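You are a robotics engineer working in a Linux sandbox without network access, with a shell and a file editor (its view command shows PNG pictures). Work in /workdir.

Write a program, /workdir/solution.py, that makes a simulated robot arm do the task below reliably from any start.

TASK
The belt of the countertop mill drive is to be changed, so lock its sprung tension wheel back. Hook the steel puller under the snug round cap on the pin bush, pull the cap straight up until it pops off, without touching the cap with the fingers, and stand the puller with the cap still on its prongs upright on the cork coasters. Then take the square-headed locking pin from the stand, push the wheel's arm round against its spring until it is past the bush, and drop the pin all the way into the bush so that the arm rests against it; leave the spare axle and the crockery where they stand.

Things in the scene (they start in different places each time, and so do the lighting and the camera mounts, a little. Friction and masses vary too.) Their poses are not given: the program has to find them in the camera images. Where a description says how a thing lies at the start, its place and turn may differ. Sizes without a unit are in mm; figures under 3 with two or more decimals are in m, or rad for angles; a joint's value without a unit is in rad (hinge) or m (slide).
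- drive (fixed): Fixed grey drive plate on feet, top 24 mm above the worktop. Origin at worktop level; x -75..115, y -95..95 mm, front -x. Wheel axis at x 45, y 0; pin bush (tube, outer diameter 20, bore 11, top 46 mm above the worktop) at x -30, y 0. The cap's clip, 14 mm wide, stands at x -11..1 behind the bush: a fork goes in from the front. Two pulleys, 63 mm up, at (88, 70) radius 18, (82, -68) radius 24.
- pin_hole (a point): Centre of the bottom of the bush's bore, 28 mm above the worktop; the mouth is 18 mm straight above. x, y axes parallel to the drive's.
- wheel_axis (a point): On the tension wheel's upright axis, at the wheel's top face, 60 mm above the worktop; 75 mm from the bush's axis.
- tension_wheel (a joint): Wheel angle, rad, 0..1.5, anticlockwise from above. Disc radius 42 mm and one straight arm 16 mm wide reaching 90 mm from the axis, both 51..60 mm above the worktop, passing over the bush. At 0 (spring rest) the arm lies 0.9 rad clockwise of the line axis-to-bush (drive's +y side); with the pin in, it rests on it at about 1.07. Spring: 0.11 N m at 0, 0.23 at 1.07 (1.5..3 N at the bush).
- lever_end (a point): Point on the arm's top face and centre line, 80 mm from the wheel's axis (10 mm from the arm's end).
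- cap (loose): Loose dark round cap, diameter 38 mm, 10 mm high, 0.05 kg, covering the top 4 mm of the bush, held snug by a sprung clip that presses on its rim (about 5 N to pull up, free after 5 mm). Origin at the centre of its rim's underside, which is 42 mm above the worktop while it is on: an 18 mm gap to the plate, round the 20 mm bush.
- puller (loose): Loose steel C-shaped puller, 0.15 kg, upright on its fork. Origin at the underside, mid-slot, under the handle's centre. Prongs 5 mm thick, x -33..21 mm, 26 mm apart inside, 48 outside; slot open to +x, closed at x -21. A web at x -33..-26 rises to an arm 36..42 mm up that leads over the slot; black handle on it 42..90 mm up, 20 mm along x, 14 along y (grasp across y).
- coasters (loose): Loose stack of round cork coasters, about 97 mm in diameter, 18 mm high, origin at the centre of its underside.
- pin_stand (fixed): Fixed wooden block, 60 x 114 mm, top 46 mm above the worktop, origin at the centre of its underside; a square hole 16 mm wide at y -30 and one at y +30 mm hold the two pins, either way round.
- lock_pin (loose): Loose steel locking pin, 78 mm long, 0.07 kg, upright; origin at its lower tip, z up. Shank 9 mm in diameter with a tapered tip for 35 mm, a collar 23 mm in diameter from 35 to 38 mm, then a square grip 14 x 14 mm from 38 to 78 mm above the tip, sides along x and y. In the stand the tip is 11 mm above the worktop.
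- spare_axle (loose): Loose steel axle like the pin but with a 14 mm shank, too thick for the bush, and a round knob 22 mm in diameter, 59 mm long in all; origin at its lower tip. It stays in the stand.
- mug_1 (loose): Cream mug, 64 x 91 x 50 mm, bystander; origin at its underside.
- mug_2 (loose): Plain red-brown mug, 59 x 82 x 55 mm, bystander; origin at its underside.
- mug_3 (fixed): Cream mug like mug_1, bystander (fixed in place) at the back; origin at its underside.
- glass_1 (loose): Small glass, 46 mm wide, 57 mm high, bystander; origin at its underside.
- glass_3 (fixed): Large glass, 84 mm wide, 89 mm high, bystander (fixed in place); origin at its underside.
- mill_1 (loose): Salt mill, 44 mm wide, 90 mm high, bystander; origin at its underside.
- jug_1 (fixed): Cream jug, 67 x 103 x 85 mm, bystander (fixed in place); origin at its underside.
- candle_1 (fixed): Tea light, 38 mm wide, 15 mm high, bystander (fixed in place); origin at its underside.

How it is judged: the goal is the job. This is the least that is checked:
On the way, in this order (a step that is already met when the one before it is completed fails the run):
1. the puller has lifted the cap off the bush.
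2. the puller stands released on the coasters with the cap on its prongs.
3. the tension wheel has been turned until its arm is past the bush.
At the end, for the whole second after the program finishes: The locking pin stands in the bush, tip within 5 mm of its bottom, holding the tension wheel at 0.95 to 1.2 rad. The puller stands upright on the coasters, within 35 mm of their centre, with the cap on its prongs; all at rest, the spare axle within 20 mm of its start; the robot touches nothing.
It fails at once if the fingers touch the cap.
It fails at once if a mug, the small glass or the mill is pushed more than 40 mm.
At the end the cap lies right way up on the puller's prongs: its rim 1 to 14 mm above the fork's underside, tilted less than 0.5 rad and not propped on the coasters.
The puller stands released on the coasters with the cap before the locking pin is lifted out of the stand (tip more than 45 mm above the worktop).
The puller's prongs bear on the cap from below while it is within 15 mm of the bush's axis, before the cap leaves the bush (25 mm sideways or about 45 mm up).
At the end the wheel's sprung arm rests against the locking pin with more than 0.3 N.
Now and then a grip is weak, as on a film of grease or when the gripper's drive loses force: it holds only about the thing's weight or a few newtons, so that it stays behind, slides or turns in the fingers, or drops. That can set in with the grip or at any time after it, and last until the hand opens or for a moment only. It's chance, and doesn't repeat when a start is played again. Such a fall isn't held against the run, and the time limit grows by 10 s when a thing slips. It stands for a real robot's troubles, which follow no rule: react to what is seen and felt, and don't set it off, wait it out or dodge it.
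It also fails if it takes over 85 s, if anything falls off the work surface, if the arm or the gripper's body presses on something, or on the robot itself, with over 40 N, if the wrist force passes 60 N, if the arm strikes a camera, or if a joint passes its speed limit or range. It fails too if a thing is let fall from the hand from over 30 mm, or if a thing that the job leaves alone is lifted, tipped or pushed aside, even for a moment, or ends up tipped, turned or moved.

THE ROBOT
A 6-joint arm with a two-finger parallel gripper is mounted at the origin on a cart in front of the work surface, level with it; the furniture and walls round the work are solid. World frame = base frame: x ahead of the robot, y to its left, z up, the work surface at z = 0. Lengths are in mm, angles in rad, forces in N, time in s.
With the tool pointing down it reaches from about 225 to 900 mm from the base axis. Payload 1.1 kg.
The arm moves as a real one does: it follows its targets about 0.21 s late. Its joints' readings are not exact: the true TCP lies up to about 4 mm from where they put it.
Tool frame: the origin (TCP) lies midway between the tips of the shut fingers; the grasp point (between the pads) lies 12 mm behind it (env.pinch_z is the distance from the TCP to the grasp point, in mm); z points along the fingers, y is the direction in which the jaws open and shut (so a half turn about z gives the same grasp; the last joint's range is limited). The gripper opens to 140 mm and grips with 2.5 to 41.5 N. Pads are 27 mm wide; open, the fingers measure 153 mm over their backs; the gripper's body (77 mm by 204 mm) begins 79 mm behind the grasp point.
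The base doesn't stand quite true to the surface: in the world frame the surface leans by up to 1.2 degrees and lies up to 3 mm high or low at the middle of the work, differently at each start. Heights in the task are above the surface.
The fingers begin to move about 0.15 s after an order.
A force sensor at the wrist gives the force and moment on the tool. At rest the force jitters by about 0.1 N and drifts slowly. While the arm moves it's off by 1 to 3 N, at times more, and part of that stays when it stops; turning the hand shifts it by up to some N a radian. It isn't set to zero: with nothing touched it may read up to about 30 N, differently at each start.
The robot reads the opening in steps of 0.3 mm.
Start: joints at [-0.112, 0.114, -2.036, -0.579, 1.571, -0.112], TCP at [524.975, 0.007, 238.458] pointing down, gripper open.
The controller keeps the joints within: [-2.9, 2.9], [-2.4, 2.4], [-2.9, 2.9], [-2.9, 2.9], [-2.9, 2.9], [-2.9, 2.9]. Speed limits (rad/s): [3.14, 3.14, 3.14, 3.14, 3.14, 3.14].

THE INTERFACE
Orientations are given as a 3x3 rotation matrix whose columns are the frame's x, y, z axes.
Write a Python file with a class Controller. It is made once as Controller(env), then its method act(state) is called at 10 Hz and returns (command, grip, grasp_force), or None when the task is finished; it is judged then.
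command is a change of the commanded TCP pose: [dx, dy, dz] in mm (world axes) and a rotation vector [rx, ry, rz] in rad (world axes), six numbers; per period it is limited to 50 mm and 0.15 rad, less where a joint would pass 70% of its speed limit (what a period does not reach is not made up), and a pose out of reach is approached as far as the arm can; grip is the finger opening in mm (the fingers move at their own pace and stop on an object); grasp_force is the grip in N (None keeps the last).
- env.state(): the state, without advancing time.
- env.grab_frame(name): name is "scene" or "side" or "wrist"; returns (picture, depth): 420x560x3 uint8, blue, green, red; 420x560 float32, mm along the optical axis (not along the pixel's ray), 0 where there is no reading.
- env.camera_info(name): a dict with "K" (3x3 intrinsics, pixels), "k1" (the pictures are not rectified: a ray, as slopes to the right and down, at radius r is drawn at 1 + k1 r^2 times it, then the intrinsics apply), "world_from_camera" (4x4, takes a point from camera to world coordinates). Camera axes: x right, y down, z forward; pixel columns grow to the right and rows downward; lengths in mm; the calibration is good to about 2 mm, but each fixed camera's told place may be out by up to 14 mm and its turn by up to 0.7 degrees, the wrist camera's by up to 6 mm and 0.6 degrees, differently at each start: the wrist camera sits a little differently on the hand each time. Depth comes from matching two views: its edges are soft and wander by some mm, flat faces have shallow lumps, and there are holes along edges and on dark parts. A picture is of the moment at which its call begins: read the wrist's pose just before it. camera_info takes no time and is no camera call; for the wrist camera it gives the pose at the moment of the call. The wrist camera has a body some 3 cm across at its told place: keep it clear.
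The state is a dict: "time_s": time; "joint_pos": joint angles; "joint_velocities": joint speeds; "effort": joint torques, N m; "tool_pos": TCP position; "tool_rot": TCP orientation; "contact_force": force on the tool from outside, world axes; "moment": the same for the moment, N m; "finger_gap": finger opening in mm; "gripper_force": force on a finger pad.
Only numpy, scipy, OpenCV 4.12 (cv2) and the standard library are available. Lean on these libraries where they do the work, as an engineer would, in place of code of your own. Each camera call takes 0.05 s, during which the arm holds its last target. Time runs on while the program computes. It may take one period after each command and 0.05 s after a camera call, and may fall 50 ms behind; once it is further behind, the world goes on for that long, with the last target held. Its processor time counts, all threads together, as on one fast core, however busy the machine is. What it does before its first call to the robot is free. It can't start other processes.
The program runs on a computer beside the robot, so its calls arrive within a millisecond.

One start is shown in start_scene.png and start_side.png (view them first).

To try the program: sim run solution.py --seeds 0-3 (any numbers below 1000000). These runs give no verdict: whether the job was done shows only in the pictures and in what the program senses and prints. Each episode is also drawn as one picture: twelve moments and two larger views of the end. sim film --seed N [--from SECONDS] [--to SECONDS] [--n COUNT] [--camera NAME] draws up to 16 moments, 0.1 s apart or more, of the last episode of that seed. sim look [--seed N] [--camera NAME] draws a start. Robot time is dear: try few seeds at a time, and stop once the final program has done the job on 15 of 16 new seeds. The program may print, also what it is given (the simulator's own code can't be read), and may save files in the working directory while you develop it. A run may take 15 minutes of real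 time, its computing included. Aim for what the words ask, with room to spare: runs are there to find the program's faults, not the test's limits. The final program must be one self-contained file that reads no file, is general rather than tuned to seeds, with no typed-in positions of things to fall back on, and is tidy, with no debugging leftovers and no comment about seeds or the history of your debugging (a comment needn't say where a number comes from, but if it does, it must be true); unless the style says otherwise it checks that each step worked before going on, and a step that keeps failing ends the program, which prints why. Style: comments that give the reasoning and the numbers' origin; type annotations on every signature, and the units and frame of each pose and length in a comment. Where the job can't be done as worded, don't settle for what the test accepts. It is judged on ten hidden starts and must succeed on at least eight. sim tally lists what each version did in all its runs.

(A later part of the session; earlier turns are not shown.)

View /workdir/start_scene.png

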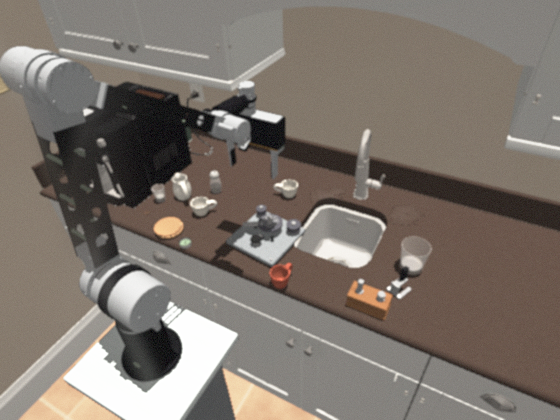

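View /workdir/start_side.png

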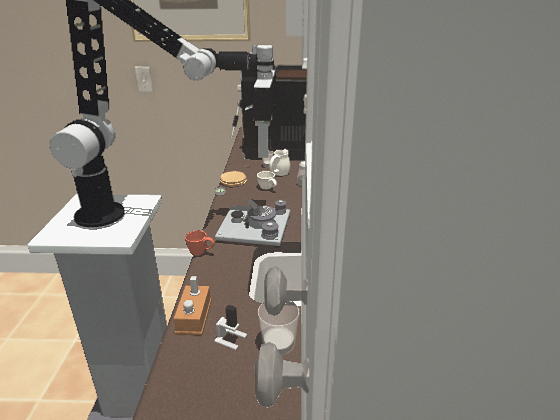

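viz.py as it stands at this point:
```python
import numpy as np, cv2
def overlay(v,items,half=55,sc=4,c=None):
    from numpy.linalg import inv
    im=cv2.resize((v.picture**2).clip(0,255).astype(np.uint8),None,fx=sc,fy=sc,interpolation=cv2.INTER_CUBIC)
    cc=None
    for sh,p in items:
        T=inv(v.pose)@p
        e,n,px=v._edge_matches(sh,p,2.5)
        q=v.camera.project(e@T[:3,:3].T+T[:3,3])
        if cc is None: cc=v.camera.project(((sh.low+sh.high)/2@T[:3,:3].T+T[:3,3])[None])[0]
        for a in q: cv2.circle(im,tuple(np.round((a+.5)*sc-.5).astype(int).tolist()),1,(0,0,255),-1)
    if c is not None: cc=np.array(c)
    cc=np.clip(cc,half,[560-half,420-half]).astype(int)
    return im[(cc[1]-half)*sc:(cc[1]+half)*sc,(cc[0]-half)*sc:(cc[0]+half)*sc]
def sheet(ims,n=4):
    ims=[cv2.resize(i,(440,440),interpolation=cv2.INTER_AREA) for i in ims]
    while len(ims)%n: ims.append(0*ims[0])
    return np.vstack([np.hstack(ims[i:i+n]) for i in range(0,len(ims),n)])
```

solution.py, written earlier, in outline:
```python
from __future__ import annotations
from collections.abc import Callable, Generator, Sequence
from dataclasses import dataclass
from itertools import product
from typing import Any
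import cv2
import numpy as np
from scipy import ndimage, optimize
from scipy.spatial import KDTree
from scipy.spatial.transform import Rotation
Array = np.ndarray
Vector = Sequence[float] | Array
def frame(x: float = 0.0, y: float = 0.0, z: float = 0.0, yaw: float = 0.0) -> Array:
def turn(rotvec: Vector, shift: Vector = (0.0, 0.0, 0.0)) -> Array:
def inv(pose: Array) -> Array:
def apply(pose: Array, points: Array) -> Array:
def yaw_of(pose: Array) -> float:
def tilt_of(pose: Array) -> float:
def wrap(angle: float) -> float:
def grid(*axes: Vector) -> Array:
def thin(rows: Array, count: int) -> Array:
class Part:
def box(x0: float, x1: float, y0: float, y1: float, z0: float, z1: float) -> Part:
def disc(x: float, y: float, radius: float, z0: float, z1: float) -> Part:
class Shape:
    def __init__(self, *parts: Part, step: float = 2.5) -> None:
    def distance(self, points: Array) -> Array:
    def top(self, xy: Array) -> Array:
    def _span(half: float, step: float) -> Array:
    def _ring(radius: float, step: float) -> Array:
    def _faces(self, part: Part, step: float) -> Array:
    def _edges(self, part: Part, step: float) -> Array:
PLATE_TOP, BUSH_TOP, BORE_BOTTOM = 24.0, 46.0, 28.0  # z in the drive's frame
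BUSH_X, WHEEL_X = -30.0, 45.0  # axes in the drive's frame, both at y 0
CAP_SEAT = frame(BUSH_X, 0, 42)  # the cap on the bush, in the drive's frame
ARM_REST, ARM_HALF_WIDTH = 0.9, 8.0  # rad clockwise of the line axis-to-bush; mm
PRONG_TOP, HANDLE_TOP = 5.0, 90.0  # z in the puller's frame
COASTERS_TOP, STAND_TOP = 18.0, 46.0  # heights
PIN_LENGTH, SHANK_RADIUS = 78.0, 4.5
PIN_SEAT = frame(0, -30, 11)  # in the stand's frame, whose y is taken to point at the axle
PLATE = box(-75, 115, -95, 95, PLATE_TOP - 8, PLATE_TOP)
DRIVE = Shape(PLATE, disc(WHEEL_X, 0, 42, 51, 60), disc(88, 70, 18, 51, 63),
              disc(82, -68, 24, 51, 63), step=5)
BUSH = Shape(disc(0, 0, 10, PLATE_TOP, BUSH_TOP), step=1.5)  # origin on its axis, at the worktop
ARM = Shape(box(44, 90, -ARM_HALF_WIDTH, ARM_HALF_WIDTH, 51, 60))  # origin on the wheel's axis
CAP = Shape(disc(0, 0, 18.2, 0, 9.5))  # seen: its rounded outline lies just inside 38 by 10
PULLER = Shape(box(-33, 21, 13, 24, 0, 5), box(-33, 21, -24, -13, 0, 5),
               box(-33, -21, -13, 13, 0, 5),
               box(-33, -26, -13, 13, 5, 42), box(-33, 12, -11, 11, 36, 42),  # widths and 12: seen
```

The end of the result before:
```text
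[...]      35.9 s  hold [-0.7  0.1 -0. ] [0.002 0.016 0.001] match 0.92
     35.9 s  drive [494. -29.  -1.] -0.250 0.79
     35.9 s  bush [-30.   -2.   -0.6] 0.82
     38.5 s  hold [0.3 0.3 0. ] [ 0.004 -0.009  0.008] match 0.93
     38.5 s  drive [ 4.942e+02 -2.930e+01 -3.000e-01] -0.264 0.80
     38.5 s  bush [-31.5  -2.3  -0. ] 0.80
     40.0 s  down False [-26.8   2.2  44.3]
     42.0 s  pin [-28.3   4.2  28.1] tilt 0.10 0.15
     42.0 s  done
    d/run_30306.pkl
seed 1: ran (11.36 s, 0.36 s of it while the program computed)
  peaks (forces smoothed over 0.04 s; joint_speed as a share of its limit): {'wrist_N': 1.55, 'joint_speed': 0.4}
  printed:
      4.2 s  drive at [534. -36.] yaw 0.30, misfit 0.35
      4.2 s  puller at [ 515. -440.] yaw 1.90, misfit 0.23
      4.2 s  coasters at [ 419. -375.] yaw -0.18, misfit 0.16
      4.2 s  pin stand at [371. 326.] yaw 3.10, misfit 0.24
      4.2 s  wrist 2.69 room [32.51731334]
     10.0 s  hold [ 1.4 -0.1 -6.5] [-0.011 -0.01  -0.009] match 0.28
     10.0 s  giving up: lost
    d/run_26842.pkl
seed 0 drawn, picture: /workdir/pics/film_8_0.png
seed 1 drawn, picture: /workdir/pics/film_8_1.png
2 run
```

```bash
cd /workdir; cat > show.py <<'E'
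import sys,pickle,numpy as np,cv2
import solution as S
from viz import *
np.set_printoptions(precision=2,suppress=True,linewidth=200)
def load(fn):
    L=pickle.load(open(fn,'rb'));cam=S.Camera(L['ci']);vs={}
    for i,v in enumerate(L['views']):
        if v: cam.shift=v[1];vs[i]=S.View(cam,v[0]);vs[i].t=v[2]
    return L,vs
def ticks(L,a,b):
    f0=None
    for t in L['ticks']:
        if a<=t[0]<=b:
            if f0 is None: f0=t[3];m0=t[4]
            print(f'{t[0]:.2f}',t[1],t[2]-t[1],'F',t[3]-f0,'M',t[4]-m0,round(t[5],1),round(t[6],1))
if __name__=='__main__':
    L,vs=load(sys.argv[1])
    if len(sys.argv)>2: ticks(L,float(sys.argv[2]),float(sys.argv[3]))
    else:
        ims=[]
        for i in sorted({f[0] for f in L['fits']}):
            it=[(getattr(S,f[1]),f[-1]) for f in L['fits'] if f[0]==i]
            im=overlay(vs[i],it,75,c=(283,225)).copy();cv2.putText(im,f'{vs[i].t:.1f}',(5,25),0,.9,(0,255,0),2);ims.append(im)
        cv2.imwrite('m.png',sheet(ims[-20:]))
        cv2.imwrite('m2.png',cv2.resize(cv2.applyColorMap(np.clip((np.maximum(L['map'],-10)[::-1,::-1]+10)*1.8,0,255).astype(np.uint8),cv2.COLORMAP_TURBO),None,fx=2,fy=2,interpolation=0))
E
python3 show.py d/run_26842.pkl; cp m.png m3.png; python3 show.py d/run_26842.pkl 8 10.1; python3 show.py d/run_30306.pkl; python3 show.py d/run_30306.pkl 14 18;python3 show.py d/run_30306.pkl 23.4 26; python3 show.py d/run_30306.pkl 35.8 42
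```

View /workdir/m.png

View /workdir/m2.png

View /workdir/m3.png

```text
8.01 [ 513.8  -440.99   62.1 ] [ -0.42  -0.28 -15.06] F [0. 0. 0.] M [0. 0. 0.] 47.9 0.0
8.11 [ 513.45 -440.99   53.96] [-0.09 -0.28 -8.04] F [ 0.48 -0.27 -0.36] M [ 0.01 -0.01 -0.01] 47.9 0.0
8.21 [ 513.35 -441.07   49.3 ] [ 0.01 -0.19 -3.38] F [ 0.43  0.03 -0.91] M [ 0.01 -0.   -0.  ] 47.9 0.0
8.31 [ 513.47 -441.27   47.45] [-0.11  0.   -1.53] F [ 0.18 -0.26 -0.11] M [-0.01 -0.01 -0.01] 47.9 0.0
8.41 [ 513.6  -441.42   46.83] [-0.24  0.15 -0.91] F [ 0.46 -0.43 -0.12] M [-0.02 -0.01 -0.  ] 47.9 0.0
8.51 [ 513.61 -441.43   46.47] [-0.25  0.16 -0.55] F [ 0.39 -0.55 -0.1 ] M [-0.   -0.02 -0.01] 47.9 0.0
8.61 [ 513.57 -441.38   46.18] [-0.21  0.12 -0.26] F [ 0.37 -0.33 -0.17] M [-0.   -0.02 -0.  ] 47.9 0.0
8.71 [ 513.52 -441.34   45.97] [-0.16  0.08 -0.05] F [ 0.35 -0.57 -0.21] M [ 0.   -0.01  0.  ] 47.9 0.0
8.81 [ 513.48 -441.31   45.84] [-0.12  0.04  0.08] F [ 0.45 -0.29 -0.12] M [-0.01 -0.01  0.  ] 47.9 0.0
8.91 [ 513.4  -441.26   45.73] [-0.04 -0.01  0.19] F [ 0.22 -0.47 -0.26] M [ 0.   -0.01  0.  ] 43.2 0.0
9.01 [ 513.33 -441.22   45.67] [ 0.03 -0.05  0.25] F [ 0.22 -0.45 -0.17] M [-0.01 -0.01  0.  ] 24.5 0.0
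9.11 [ 513.27 -441.23   45.64] [ 0.09 -0.04  0.28] F [ 0.36 -0.65 -0.16] M [-0.02 -0.05 -0.  ] 13.7 35.0
9.21 [ 513.28 -441.23   45.64] [ 0.08 -0.04  0.28] F [ 0.24 -0.57 -0.14] M [-0.01 -0.04  0.  ] 13.7 35.0
9.31 [ 513.26 -441.23   45.63] [ 0.15 -0.03  3.29] F [ 0.18 -0.51 -0.3 ] M [-0.02  0.01 -0.  ] 14.1 9.1
9.41 [ 513.14 -441.08   45.92] [ 0.37 -0.17  9.  ] F [ 0.63 -0.34 -1.07] M [-0.01 -0.1  -0.  ] 14.1 7.0
9.51 [ 512.69 -440.61   48.56] [ 0.88 -0.63  9.36] F [ 0.53 -0.46 -1.16] M [ 0.   -0.07 -0.01] 14.1 7.0
9.61 [ 512.68 -440.62   52.64] [ 0.89 -0.62  5.28] F [ 0.24 -0.15 -0.76] M [ 0.01 -0.03 -0.01] 14.1 7.0
9.71 [ 513.02 -440.98   55.59] [ 0.54 -0.26  2.33] F [ 0.49 -0.26 -0.58] M [-0.01  0.01 -0.01] 14.1 7.0
9.81 [ 513.15 -441.1    56.69] [ 0.42 -0.14  1.23] F [ 0.26 -0.59 -0.68] M [-0.01  0.01 -0.  ] 14.1 7.0
9.91 [ 513.16 -441.12   57.  ] [ 0.4  -0.12  0.92] F [ 0.1  -0.49 -1.  ] M [-0.02  0.01  0.  ] 14.1 7.0
10.01 [ 513.19 -441.15   57.16] [ 0.38 -0.09  0.76] F [ 0.08 -0.43 -1.09] M [-0.01  0.01 -0.  ] 14.1 7.0
14.07 [415.55  -8.59  84.84] [-0.31  0.65 -0.93] F [0. 0. 0.] M [0. 0. 0.] 13.7 35.0
14.18 [415.66  -8.39  84.61] [-0.41  0.45 -0.7 ] F [-0.17  0.04 -0.04] M [-0.   -0.01 -0.01] 13.7 35.0
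14.32 [415.71  -8.21  84.34] [ 1.07 -1.3  -0.93] F [-0.03 -0.08 -0.11] M [-0.01  0.01 -0.  ] 13.7 35.0
14.43 [416.3   -8.12  83.85] [ 4.01 -3.82 -1.08] F [-0.13 -0.1  -0.14] M [ 0.02  0.01 -0.01] 13.7 35.0
14.53 [417.09  -8.98  82.58] [ 7.39 -4.42  0.03] F [-0.27 -0.05  0.11] M [0.   0.03 0.  ] 13.7 35.0
14.62 [419.73 -10.64  81.78] [ 9.08 -3.98  0.78] F [-0.29 -0.51 -0.44] M [-0.01  0.03 -0.  ] 13.7 35.0
14.72 [424.14 -12.43  81.87] [ 9.01 -3.4   0.66] F [-0.27 -0.62 -0.16] M [ 0.    0.02 -0.  ] 13.7 35.0
14.82 [428.92 -14.03  82.17] [ 8.56 -3.    0.32] F [-0.4  -0.07  0.  ] M [-0.02  0.01 -0.  ] 13.7 35.0
14.93 [433.06 -15.37  82.05] [ 8.76 -2.88  0.41] F [ 0.01 -0.62 -0.59] M [-0.01  0.02 -0.  ] 13.7 35.0
15.03 [437.3  -16.63  81.97] [ 8.85 -2.82  0.44] F [-0.33 -0.41 -0.44] M [-0.    0.02  0.01] 13.7 35.0
15.12 [441.58 -17.86  81.9 ] [ 8.9  -2.8   0.47] F [-0.51 -0.01 -0.11] M [-0.01  0.02  0.01] 13.7 35.0
15.22 [445.88 -19.08  81.85] [ 8.94 -2.79  0.49] F [-0.01  0.01 -0.05] M [-0.01  0.02  0.  ] 13.7 35.0
15.32 [450.19 -20.29  81.8 ] [ 8.96 -2.79  0.5 ] F [-0.47 -0.09 -0.56] M [-0.    0.02 -0.  ] 13.7 35.0
15.43 [454.49 -21.49  81.75] [ 8.37 -2.63  0.52] F [ 0.34 -0.16 -0.06] M [-0.02  0.01 -0.  ] 13.7 35.0
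15.53 [458.49 -22.62  81.71] [ 5.91 -1.93  0.54] F [-0.24 -0.38 -0.39] M [-0.02 -0.01  0.  ] 13.7 35.0
15.62 [461.44 -23.45  81.66] [ 2.96 -1.1   0.59] F [ 0.78 -0.09 -0.17] M [-0.01 -0.01 -0.01] 13.7 35.0
15.72 [462.96 -23.88  81.63] [ 1.44 -0.67  0.62] F [ 0.5  -0.12 -0.14] M [-0.02 -0.01 -0.  ] 13.7 35.0
15.82 [463.59 -24.05  81.63] [ 0.81 -0.5   0.62] F [ 0.07 -0.05 -0.37] M [-0.01 -0.    0.01] 13.7 35.0
15.93 [463.89 -24.13  81.66] [ 0.51 -0.42  0.59] F [ 0.04  0.04 -0.47] M [-0.    0.01  0.  ] 13.7 35.0
16.02 [464.04 -24.16  81.67] [ 0.36 -0.39  0.58] F [ 0.09 -0.15 -0.18] M [-0.    0.01 -0.01] 13.7 35.0
16.12 [464.1  -24.18  81.67] [ 0.3  -0.38  1.33] F [ 0.13  0.03 -0.38] M [0.   0.02 0.  ] 13.7 35.0
16.23 [463.98 -24.17  81.58] [ 0.42 -0.43  2.92] F [ 0.1  -0.02 -0.38] M [-0.    0.01  0.01] 13.7 35.0
16.32 [463.81 -24.17  82.04] [ 0.6  -0.47  3.96] F [-0.11 -0.13 -0.22] M [ 0.    0.01 -0.  ] 13.7 35.0
16.43 [463.99 -24.23  83.52] [ 0.43 -0.44  3.97] F [-0.34 -0.39 -0.28] M [-0.02  0.01 -0.  ] 13.7 35.0
16.52 [464.15 -24.29  85.21] [ 0.27 -0.41  3.79] F [ 0.08  0.08 -0.2 ] M [-0.01  0.01  0.  ] 13.7 35.0
16.62 [464.21 -24.33  86.82] [ 0.21 -0.41  3.68] F [ 0.03 -0.07 -0.5 ] M [-0.01  0.02  0.01] 13.7 35.0
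16.73 [464.22 -24.37  88.35] [ 0.21 -0.4   3.65] F [ 0.01  0.2  -0.6 ] M [-0.02  0.01  0.01] 13.7 35.0
16.82 [463.92 -24.33  89.42] [ 0.51 -0.47  4.08] F [ 2.73 -0.36 -5.57] M [-0.09 -0.59 -0.01] 13.7 35.0
16.93 [463.81 -24.34  90.78] [ 0.62 -0.5   4.22] F [ 2.34 -0.57 -5.26] M [-0.07 -0.46 -0.01] 13.7 35.0
17.02 [463.86 -24.37  92.47] [ 0.57 -0.51  4.02] F [ 0.66 -0.34 -2.76] M [-0.02 -0.16 -0.01] 13.7 35.0
17.12 [464.42 -24.51  94.58] [ 0.02 -0.39  2.66] F [ 0.06 -0.17 -0.07] M [-0.02  0.   -0.  ] 13.7 35.0
17.23 [464.53 -24.55  95.89] [-0.09 -0.34  1.35] F [ 0.1  -0.39 -0.82] M [-0.01  0.02  0.01] 13.7 35.0
17.32 [464.39 -24.55  96.45] [ 0.05 -0.38  2.46] F [-0.1  -0.25 -1.08] M [-0.02  0.02 -0.  ] 13.7 35.0
17.43 [464.16 -24.54  97.17] [ 0.29 -0.47  5.08] F [-0.14 -0.35 -1.27] M [-0.01  0.01 -0.  ] 13.7 35.0
17.52 [464.07 -24.57  99.1 ] [ 0.39 -0.55  8.15] F [-0.08  0.02 -1.6 ] M [-0.02  0.    0.  ] 13.7 35.0
17.62 [464.14 -24.66 102.56] [ 0.34 -0.58  9.69] F [ 0.03  0.2  -1.56] M [0.   0.02 0.  ] 13.7 35.0
17.73 [464.33 -24.79 107.03] [ 0.15 -0.54  9.21] F [-0.53 -0.01 -0.97] M [-0.02  0.01  0.  ] 13.7 35.0
17.82 [464.5  -24.91 111.46] [-0.   -0.48  7.11] F [ 0.3  -0.19 -0.59] M [-0.01  0.01  0.  ] 13.7 35.0
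17.93 [464.55 -24.99 114.94] [-0.06 -0.41  4.3 ] F [ 0.12  0.13 -0.58] M [-0.02  0.    0.  ] 13.7 35.0
23.52 [ 415.28 -384.48   82.81] [-0.05 -0.44 -2.28] F [0. 0. 0.] M [0. 0. 0.] 13.7 35.0
23.62 [ 415.44 -384.67   81.88] [-0.   -1.37 -5.19] F [ 0.25 -0.29  0.01] M [-0.   -0.   -0.01] 13.7 35.0
23.73 [ 415.63 -384.87   79.38] [ 0.02 -2.28 -6.52] F [-0.14 -0.29  0.27] M [-0.01 -0.    0.  ] 13.7 35.0
23.82 [ 415.74 -385.08   75.77] [ 0.09 -3.06 -6.34] F [ 0.83 -0.02  0.12] M [ 0.01 -0.   -0.  ] 13.7 35.0
23.93 [ 415.43 -385.71   71.98] [ 0.48 -2.87 -4.05] F [ 0.3  -0.34 -0.5 ] M [-0.01 -0.01 -0.  ] 13.7 35.0
24.02 [ 415.42 -386.73   69.37] [ 0.49 -1.85 -1.45] F [-0.04  0.19 -0.58] M [-0.02 -0.01 -0.  ] 13.7 35.0
24.12 [ 415.59 -387.61   68.27] [ 0.32 -0.96 -0.35] F [ 0.33 -0.13 -0.45] M [-0.01 -0.01  0.01] 13.7 35.0
24.23 [ 415.74 -388.13   67.99] [ 0.17 -0.45 -0.07] F [ 0.47 -0.17  0.07] M [-0.02 -0.01  0.  ] 13.7 35.0
24.32 [ 415.83 -388.37   67.94] [ 0.09 -0.2  -0.01] F [ 0.27 -0.23  0.09] M [-0.01 -0.02  0.01] 13.7 35.0
24.43 [ 415.85 -388.47   67.88] [ 0.06 -0.11  0.04] F [ 0.29 -0.26  0.04] M [-0.01 -0.01 -0.  ] 13.7 35.0
24.52 [ 415.87 -388.51   67.81] [ 0.05 -0.07 -0.19] F [ 0.17 -0.27 -0.03] M [-0.02 -0.01  0.  ] 13.7 35.0
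24.62 [ 415.9  -388.57   67.67] [ 0.02 -0.01 -0.64] F [ 0.38 -0.18  0.05] M [-0.01 -0.01  0.01] 13.7 35.0
24.73 [ 415.93 -388.62   67.32] [-0.01  0.05 -0.9 ] F [-0.36 -0.   -0.05] M [-0. -0.  0.] 13.7 35.0
24.82 [ 415.97 -388.69   66.84] [-0.06  0.11 -1.02] F [-0.    0.03 -0.31] M [-0.   -0.01  0.01] 13.7 35.0
24.93 [ 416.04 -388.76   66.33] [-0.12  0.18 -1.1 ] F [-0.12  0.01 -0.12] M [-0.01 -0.    0.  ] 13.7 35.0
25.02 [ 416.13 -388.87   65.84] [-0.22  0.3  -1.22] F [0.13 0.07 0.73] M [ 0.05  0.03 -0.  ] 13.7 35.0
25.12 [ 416.41 -389.22   65.76] [-0.49  0.64 -1.74] F [-0.32  0.31  3.61] M [ 0.09  0.22 -0.02] 13.7 35.0
25.23 [ 416.61 -389.46   65.7 ] [-0.2   0.24  0.06] F [-0.34  0.68  6.08] M [ 0.18  0.35 -0.02] 13.7 35.0
25.32 [ 416.69 -389.58   65.75] [-0.28  0.37  0.01] F [-0.65  0.29  3.99] M [ 0.04  0.3  -0.  ] 13.7 35.0
25.43 [ 416.52 -389.29   65.47] [-0.12  0.07  0.3 ] F [-0.11 -0.09  1.19] M [0.   0.02 0.01] 18.4 0.0
25.52 [ 416.3  -389.02   65.14] [ 0.11 -0.2   0.63] F [ 0.09 -0.14  1.45] M [0.01 0.01 0.  ] 37.5 0.0
25.62 [ 416.23 -388.95   65.08] [ 0.17 -0.27  0.69] F [ 0.01 -0.27  1.6 ] M [0.01 0.03 0.  ] 46.6 0.0
25.73 [ 416.33 -389.06   65.17] [ 0.08 -0.16  0.6 ] F [-0.09 -0.21  1.83] M [0.   0.02 0.  ] 47.9 0.0
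25.82 [ 416.37 -389.1    65.2 ] [ 0.04 -0.12  0.56] F [-0.08 -0.18  1.61] M [ 0.    0.01 -0.  ] 47.9 0.0
25.93 [ 416.28 -389.     65.19] [ 0.18 -0.39  7.24] F [ 0.13 -0.19  1.57] M [-0.    0.01  0.01] 47.9 0.0
35.88 [530.76  31.04 123.49] [-0.34  0.36 -0.38] F [0. 0. 0.] M [0. 0. 0.] 13.7 35.0
36.02 [530.65  31.18 123.56] [-0.39  0.33 -3.44] F [ 0.08 -0.17  0.48] M [ 0.01 -0.01  0.  ] 13.7 35.0
36.12 [530.83  31.39 123.09] [-0.88  0.33 -8.96] F [ 0.17 -0.02  0.64] M [ 0.01 -0.01  0.01] 13.7 35.0
36.23 [530.56  31.67 119.64] [ -0.91   0.26 -11.49] F [0.11 0.1  0.06] M [ 0.02 -0.    0.02] 13.7 35.0
36.33 [529.9   31.94 114.07] [ -0.56   0.2  -11.92] F [ 0.31 -0.22  0.05] M [ 0.01 -0.    0.01] 13.7 35.0
36.42 [529.39  32.17 108.1 ] [ -0.32   0.15 -11.27] F [-0.43  0.41 -0.02] M [0.01 0.01 0.01] 13.7 35.0
36.52 [528.98  32.38 102.47] [-0.03  0.02 -7.96] F [ 0.96 -0.14  0.05] M [0.03 0.01 0.02] 13.7 35.0
36.62 [528.5   32.51  98.18] [-2.51 -0.61 -3.68] F [-0.09  0.32 -0.3 ] M [0.02 0.01 0.02] 13.7 35.0
36.73 [527.16  32.51  96.03] [-7.04 -1.82 -1.53] F [ 0.36  0.14 -0.18] M [0.02 0.   0.02] 13.7 35.0
36.83 [523.73  32.54  94.63] [-9.37 -3.49 -0.16] F [0.58 0.39 0.21] M [ 0.03 -0.01  0.02] 13.7 35.0
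36.92 [518.96  31.51  94.29] [-10.22  -4.56   0.15] F [ 0.53  0.76 -0.19] M [ 0.03 -0.    0.01] 13.7 35.0
37.02 [514.45  29.7   94.92] [-11.12  -5.32  -0.52] F [ 2.39  1.2  -0.11] M [ 0.23 -0.37  0.02] 13.7 35.0
37.12 [509.3   27.44  95.15] [-11.16  -6.05  -0.81] F [1.62 1.08 0.62] M [ 0.31 -0.37  0.02] 13.7 35.0
37.23 [503.86  24.71  95.04] [-10.67  -6.7   -0.76] F [1.9  0.98 0.65] M [ 0.33 -0.37  0.03] 13.7 35.0
37.33 [498.6   21.6   94.86] [-10.07  -7.35  -0.66] F [2.18 1.65 0.62] M [ 0.37 -0.38  0.02] 13.7 35.0
37.42 [493.59  18.15  94.69] [-9.41 -8.03 -0.57] F [2.18 1.8  0.45] M [ 0.4  -0.39  0.01] 13.7 35.0
37.52 [488.86  14.39  94.53] [-8.68 -8.73 -0.5 ] F [1.67 1.56 0.12] M [ 0.45 -0.38  0.02] 13.7 35.0
37.62 [484.47  10.3   94.37] [-7.9  -9.42 -0.44] F [1.26 1.88 0.19] M [ 0.49 -0.38  0.02] 13.7 35.0
37.73 [480.42   5.89  94.22] [ -7.08 -10.05  -0.39] F [1.82 2.19 0.87] M [ 0.55 -0.36  0.02] 13.7 35.0
37.83 [476.74   1.17  94.06] [ -6.24 -10.62  -0.34] F [1.36 3.1  0.54] M [ 0.61 -0.33  0.02] 13.7 35.0
37.92 [473.45  -3.81  93.9 ] [ -5.35 -11.12  -0.31] F [1.52 2.58 0.75] M [ 0.67 -0.29  0.01] 13.7 35.0
38.02 [470.57  -9.04  93.75] [ -4.4  -11.57  -0.28] F [0.69 3.59 1.04] M [ 0.72 -0.24  0.02] 13.7 35.0
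38.12 [468.13 -14.47  93.58] [ -3.43 -11.94  -0.24] F [0.84 2.85 1.32] M [ 0.76 -0.22  0.03] 13.7 35.0
38.23 [466.17 -19.95  93.43] [-1.92 -8.65 -0.13] F [0.42 3.18 1.02] M [ 0.79 -0.18  0.02] 13.7 35.0
38.33 [464.98 -24.07  93.37] [-0.12 -1.58 -0.01] F [1.45 3.44 0.85] M [ 0.79 -0.2   0.03] 13.7 35.0
38.42 [464.63 -25.27  93.37] [0.66 1.81 0.04] F [1.21 3.4  0.5 ] M [ 0.79 -0.22  0.02] 13.7 35.0
38.52 [464.62 -25.16  93.37] [0.67 1.71 0.03] F [1.23 3.13 0.37] M [ 0.72 -0.21  0.02] 13.7 35.0
38.67 [464.68 -24.09  93.38] [ 0.82  0.59 -0.11] F [ 1.12  3.28 -0.06] M [ 0.72 -0.21  0.04] 13.7 35.0
38.77 [464.79 -23.08  93.36] [ 0.91 -0.47 -0.24] F [1.26 3.06 0.29] M [ 0.71 -0.21  0.02] 13.7 35.0
38.88 [465.18 -22.31  93.41] [ 0.52 -1.24 -0.29] F [ 0.56  3.18 -0.33] M [ 0.74 -0.11  0.02] 13.7 35.0
38.98 [465.5  -21.91  93.49] [ 0.21 -1.64 -0.37] F [ 0.48  3.46 -0.36] M [ 0.77 -0.04  0.02] 13.7 35.0
39.08 [465.77 -21.77  93.51] [-0.06 -1.77 -0.39] F [0.19 3.55 0.13] M [0.79 0.01 0.02] 13.7 35.0
39.17 [466.   -21.76  93.47] [-0.29 -1.77 -0.95] F [0.06 3.62 0.34] M [ 0.79 -0.01  0.03] 13.7 35.0
39.27 [466.16 -21.78  93.23] [-0.46 -1.72 -1.91] F [0.58 3.41 0.61] M [ 0.76 -0.12  0.03] 13.7 35.0
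39.38 [466.16 -21.77  92.48] [-0.47 -1.71 -2.36] F [0.37 3.58 0.84] M [ 0.77 -0.09  0.02] 13.7 35.0
39.48 [466.58 -21.82  91.68] [-0.89 -1.63 -2.76] F [0.14 3.56 0.88] M [ 0.77 -0.09  0.02] 13.7 35.0
39.58 [466.96 -21.87  90.76] [-1.27 -1.55 -3.04] F [0.75 3.57 0.54] M [ 0.77 -0.12  0.02] 13.7 35.0
39.67 [466.81 -21.82  89.51] [-1.12 -1.57 -2.99] F [0.76 3.39 1.07] M [ 0.77 -0.14  0.02] 13.7 35.0
39.77 [467.01 -21.85  88.61] [-1.33 -1.52 -3.29] F [-1.01  3.33  6.29] M [0.81 0.23 0.02] 13.7 35.0
39.88 [468.   -22.    88.45] [-2.32 -1.34 -4.33] F [-1.61  3.58 11.54] M [0.83 0.4  0.03] 13.7 35.0
39.98 [468.92 -22.1   88.47] [-0.93  0.1  -0.02] F [-2.51  3.36 16.08] M [0.79 0.58 0.04] 13.7 35.0
40.08 [469.34 -21.93  88.65] [-1.34 -0.07 -0.2 ] F [-1.29  2.17 10.85] M [0.48 0.22 0.03] 13.7 35.0
40.17 [468.77 -21.38  88.26] [-0.77 -0.62  0.19] F [1.28 1.8  1.38] M [ 0.48 -0.22  0.03] 18.4 2.8
40.27 [467.77 -21.24  87.6 ] [ 0.23 -0.76  0.85] F [ 0.32 -0.19  1.43] M [-0.03 -0.    0.01] 37.5 0.0
40.38 [467.34 -21.16  87.41] [ 0.66 -0.84  1.03] F [0.16 0.19 0.91] M [ 0.04 -0.01  0.02] 46.6 0.0
40.48 [467.47 -20.88  87.71] [ 0.52 -1.12  0.74] F [0.15 0.25 0.85] M [0.04 0.   0.02] 47.9 0.0
40.58 [467.88 -20.64  88.13] [ 0.12 -1.36  0.32] F [0.39 0.43 0.97] M [ 0.03 -0.01  0.03] 47.9 0.0
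40.67 [467.98 -20.47  88.53] [-0.06 -1.59  6.59] F [0.17 0.16 0.46] M [ 0.04 -0.01  0.02] 47.9 0.0
40.77 [467.69 -20.34  91.12] [ 0.09 -1.86 17.33] F [0.08 0.12 0.08] M [0.02 0.   0.02] 47.9 0.0
40.88 [467.66 -20.3   98.79] [-0.09 -2.09 29.66] F [-0.06 -0.01  0.6 ] M [0.04 0.   0.01] 47.9 0.0
40.98 [467.94 -20.35 112.13] [-0.57 -2.21 34.65] F [ 0.49 -0.88  0.1 ] M [ 0.01 -0.01  0.  ] 47.9 0.0
41.08 [468.48 -20.44 128.75] [-1.24 -2.23 29.69] F [ 0.08 -0.25  0.91] M [ 0.03 -0.    0.01] 47.9 0.0
41.17 [468.88 -20.51 144.19] [-1.69 -2.21 19.25] F [0.46 0.04 1.55] M [ 0.03 -0.    0.02] 47.9 0.0
41.27 [468.84 -20.51 155.07] [-1.65 -2.22  8.37] F [0.65 0.16 0.91] M [0.05 0.   0.02] 47.9 0.0
41.38 [468.42 -20.4  160.36] [-1.23 -2.33  3.09] F [-0.07  0.14  0.99] M [0.02 0.01 0.02] 47.9 0.0
41.48 [467.76 -20.27 161.87] [-0.57 -2.46  1.57] F [0.25 0.5  0.52] M [0.04 0.01 0.01] 47.9 0.0
41.58 [467.44 -20.39 162.37] [-0.25 -2.33  1.07] F [0.03 0.34 0.55] M [0.04 0.01 0.02] 47.9 0.0
41.67 [467.39 -20.62 162.75] [-0.21 -2.1   0.7 ] F [0.08 0.27 0.51] M [ 0.03 -0.01  0.02] 47.9 0.0
41.77 [467.44 -20.78 163.06] [-0.25 -1.95  0.38] F [0.02 0.43 0.57] M [ 0.03 -0.01  0.01] 47.9 0.0
41.88 [467.49 -20.88 163.29] [-0.3  -1.84  0.15] F [0.21 0.38 0.67] M [ 0.03 -0.01  0.02] 47.9 0.0
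41.98 [467.53 -20.93 163.44] [-0.34 -1.79  0.  ] F [0.34 0.28 0.48] M [ 0.03 -0.01  0.01] 47.9 0.0
```

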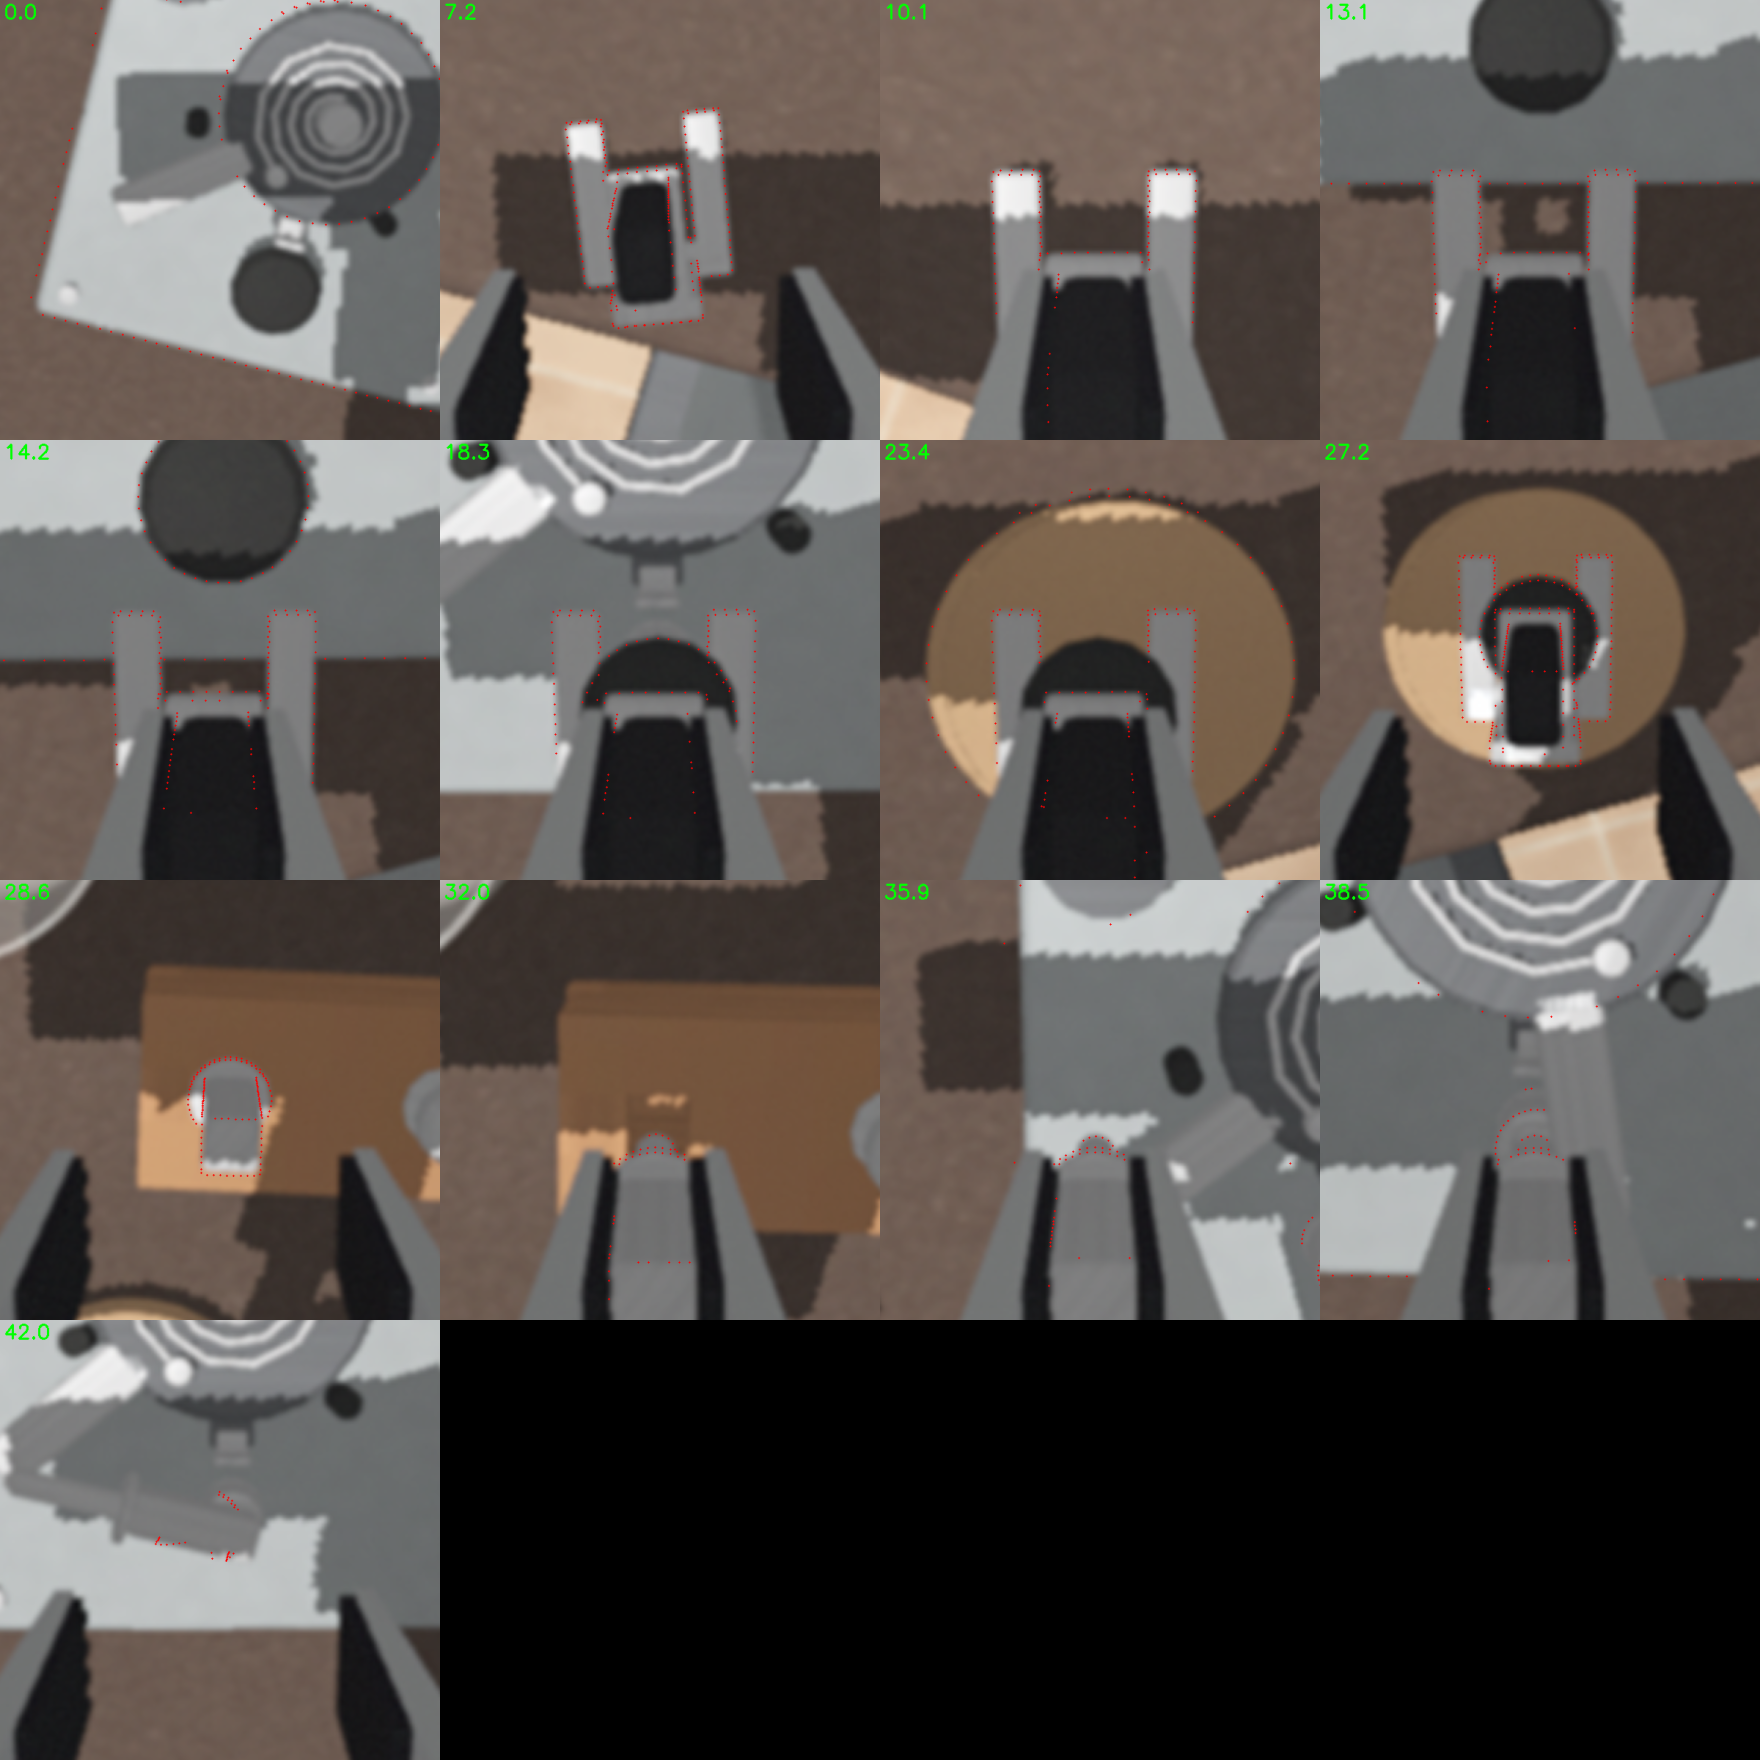

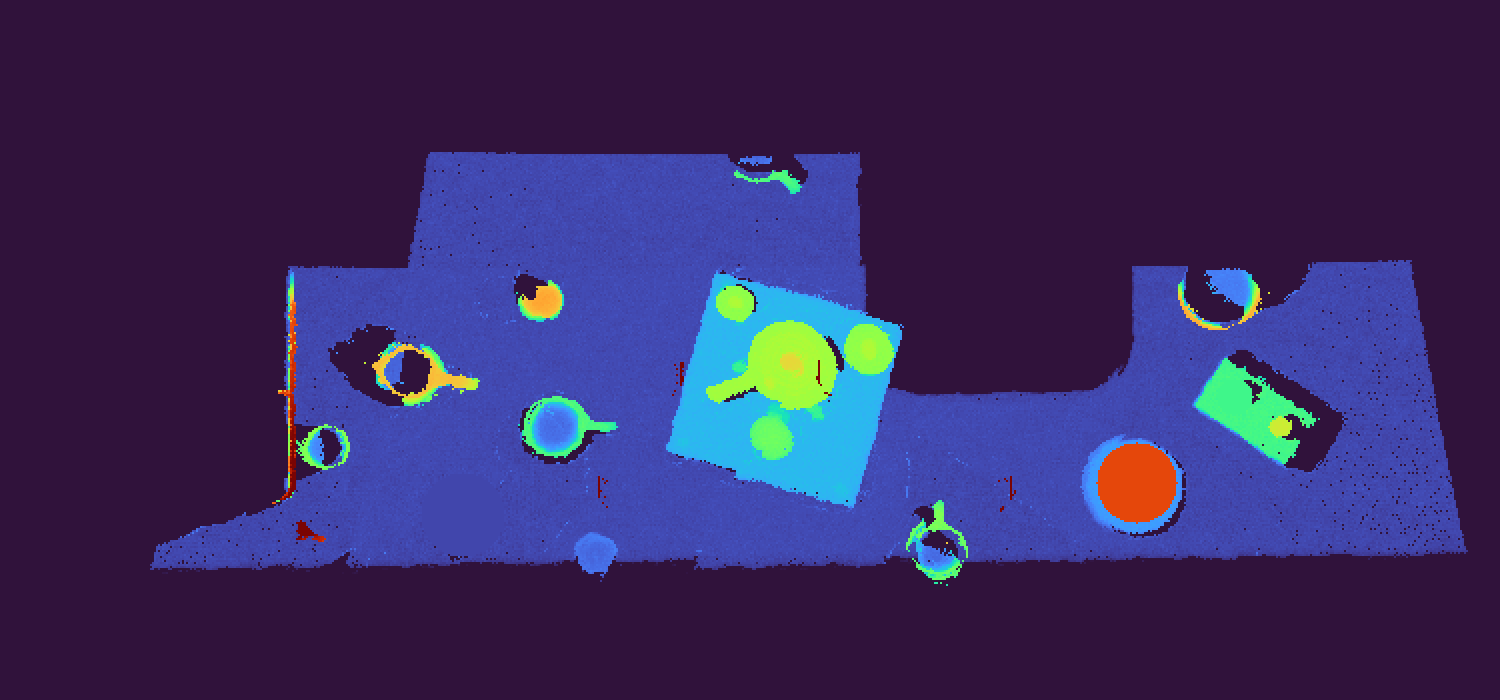

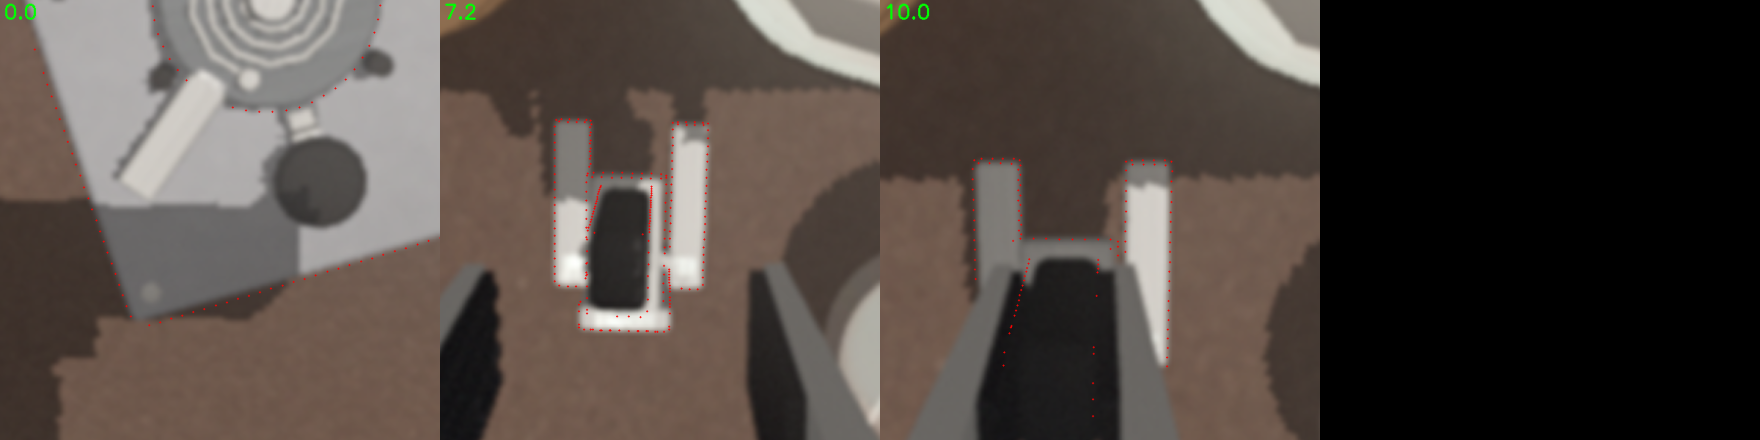

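```bash
cd /workdir; cat > t.py <<'E'
from show import *
from scipy.optimize import least_squares
from scipy.spatial.transform import Rotation as R
L,vs=load('d/run_30306.pkl')
T=L['ticks']+load('d/run_26842.pkl')[0]['ticks']
q=np.array([t[7] for t in T]);P=np.array([t[1] for t in T]);Rm=np.array([t[8] for t in T])
# position linear in link params
def cols(q,Rm):
    c,s=np.cos(q[0]),np.sin(q[0]);r=np.array([c,s,0]);l=np.array([-s,c,0]);z=np.array([0,0,1.])
    a=q[1];b=q[1]-q[2];g=b+q[3]
    return np.array([z,l,r,r*np.sin(a)+z*np.cos(a),r*np.cos(a)-z*np.sin(a),r*np.sin(b)+z*np.cos(b),r*np.cos(b)-z*np.sin(b),r*np.sin(g)+z*np.cos(g),Rm[:,2]]).T
A=np.vstack([cols(a,b) for a,b in zip(q,Rm)]);w=np.linalg.lstsq(A,P.ravel(),rcond=None)[0];print(w,np.abs(A@w-P.ravel()).max())
ims=[]
for f in L['fits']:
    if f[1]=='DRIVE':
        v=vs[f[0]];p=f[-1]
        # ortho at plate & wheel heights
        row=[]
        for h in (24,60):
            g=S.grid(np.arange(120,-90,-.4),np.arange(105,-105,-.4));W=S.apply(S.inv(v.pose)@p,np.c_[g,np.full(len(g),h)])
            px=v.camera.project(W).astype('f4').reshape(525,525,2);im=cv2.remap((v.picture**2).astype('u1'),px,None,1)
            to=lambda x,y:(int((105-y)/.4),int((120-x)/.4))
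            if h==24: cv2.rectangle(im,to(115,95),to(-75,-95),(0,0,255))
            else:
                for x,y,r in ((45,0,42),(88,70,18),(82,-68,24)): cv2.circle(im,to(x,y),int(r/.4),(0,0,255))
            row.append(im)
        Q=S.apply(S.inv(p),v.points);m=(np.abs(Q[:,2]-24)<3)&(np.abs(Q[:,0]-20)<85)&(np.abs(Q[:,1])<85);print(v.t,np.linalg.lstsq(np.c_[Q[m,:2]/100,np.ones(m.sum())],Q[m,2],rcond=None)[0])
        ims.append(np.vstack(row))
cv2.imwrite('m.png',np.hstack([ims[0],ims[1],ims[3],ims[4]]))
E
python3 t.py
```

View /workdir/m.png

```text
[245.5   58.68   0.   436.75   0.   380.19   0.   153.83 233.01] 6.821210263296962e-13
0.0 [ 0.   -0.   24.16]
13.125 [ 0.08 -0.02 24.04]
14.175 [ 0.08 -0.04 24.09]
35.875 [ 0.04 -0.08 24.18]
38.525 [ 0.05 -0.02 24.1 ]
```

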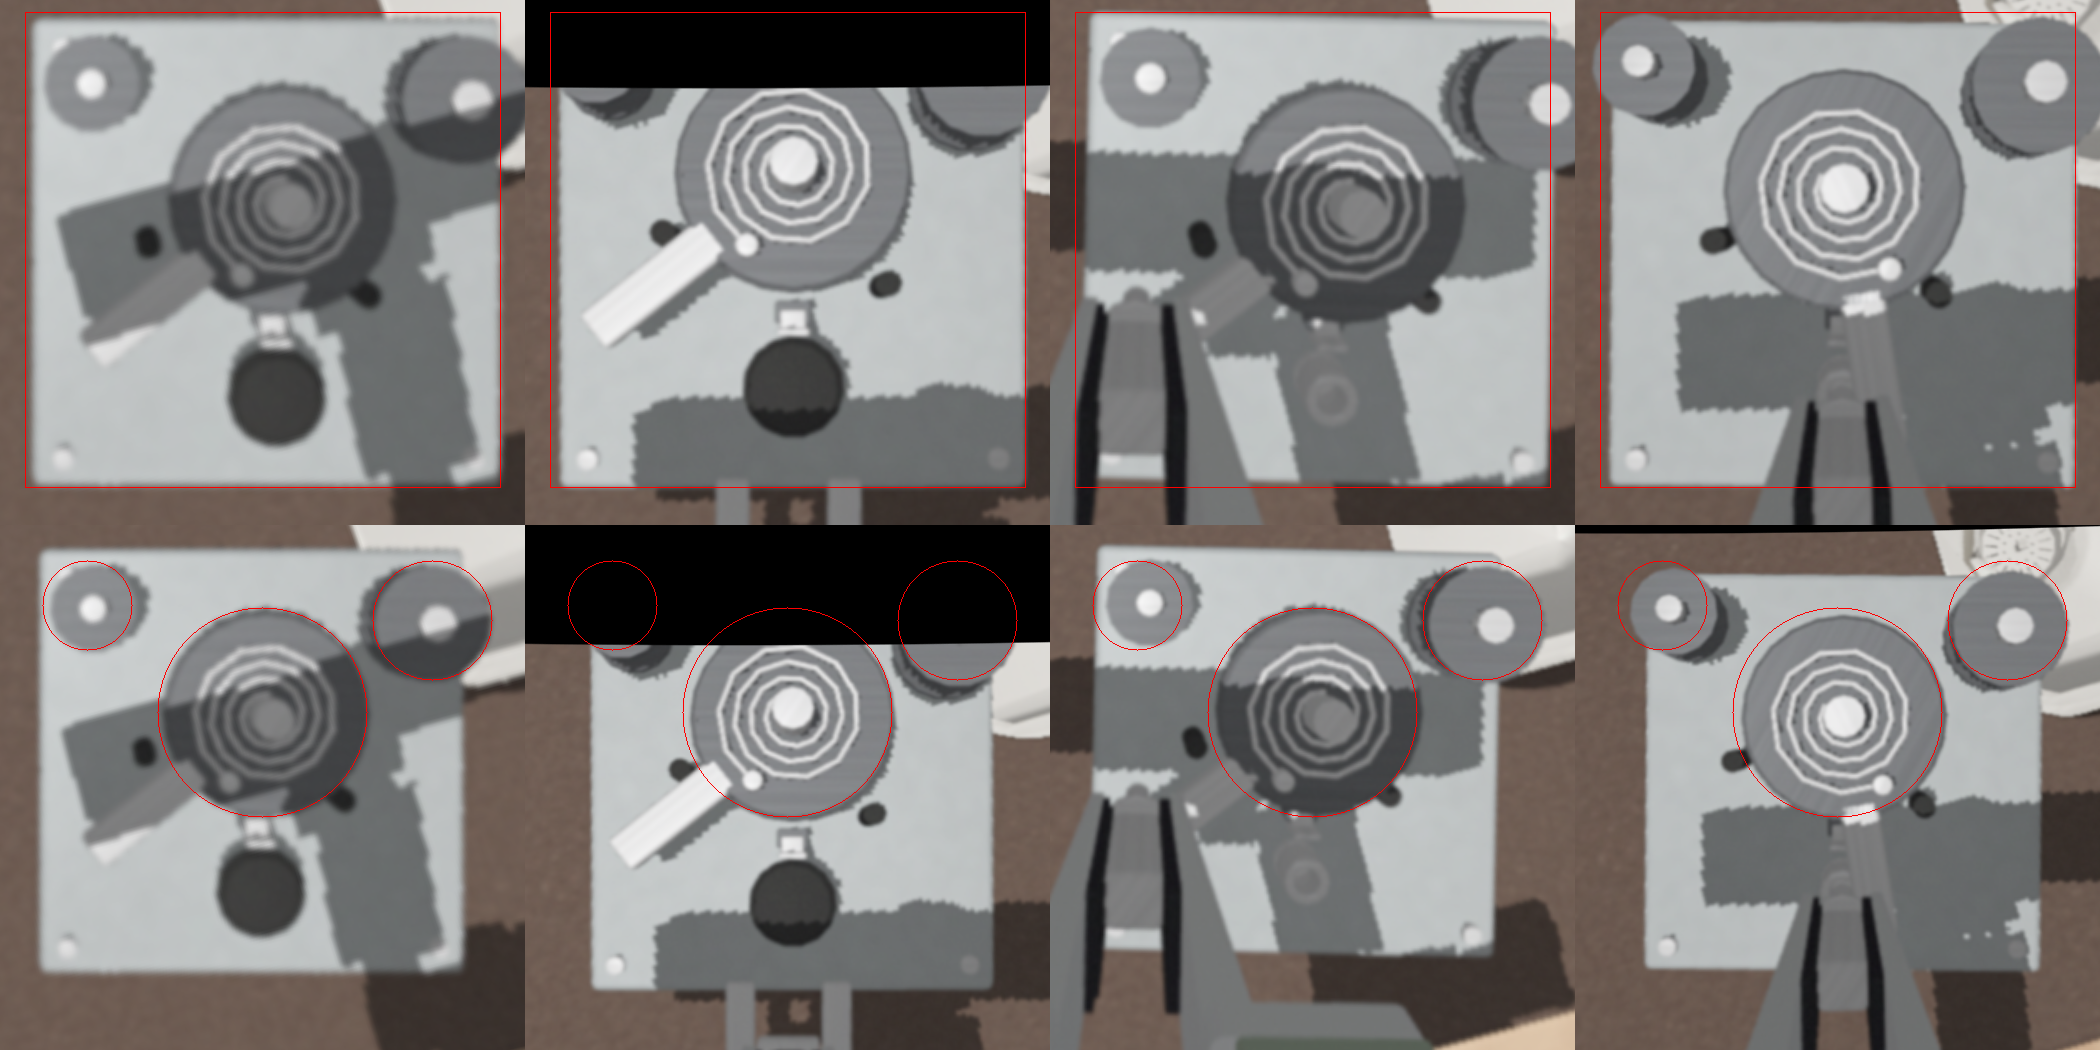

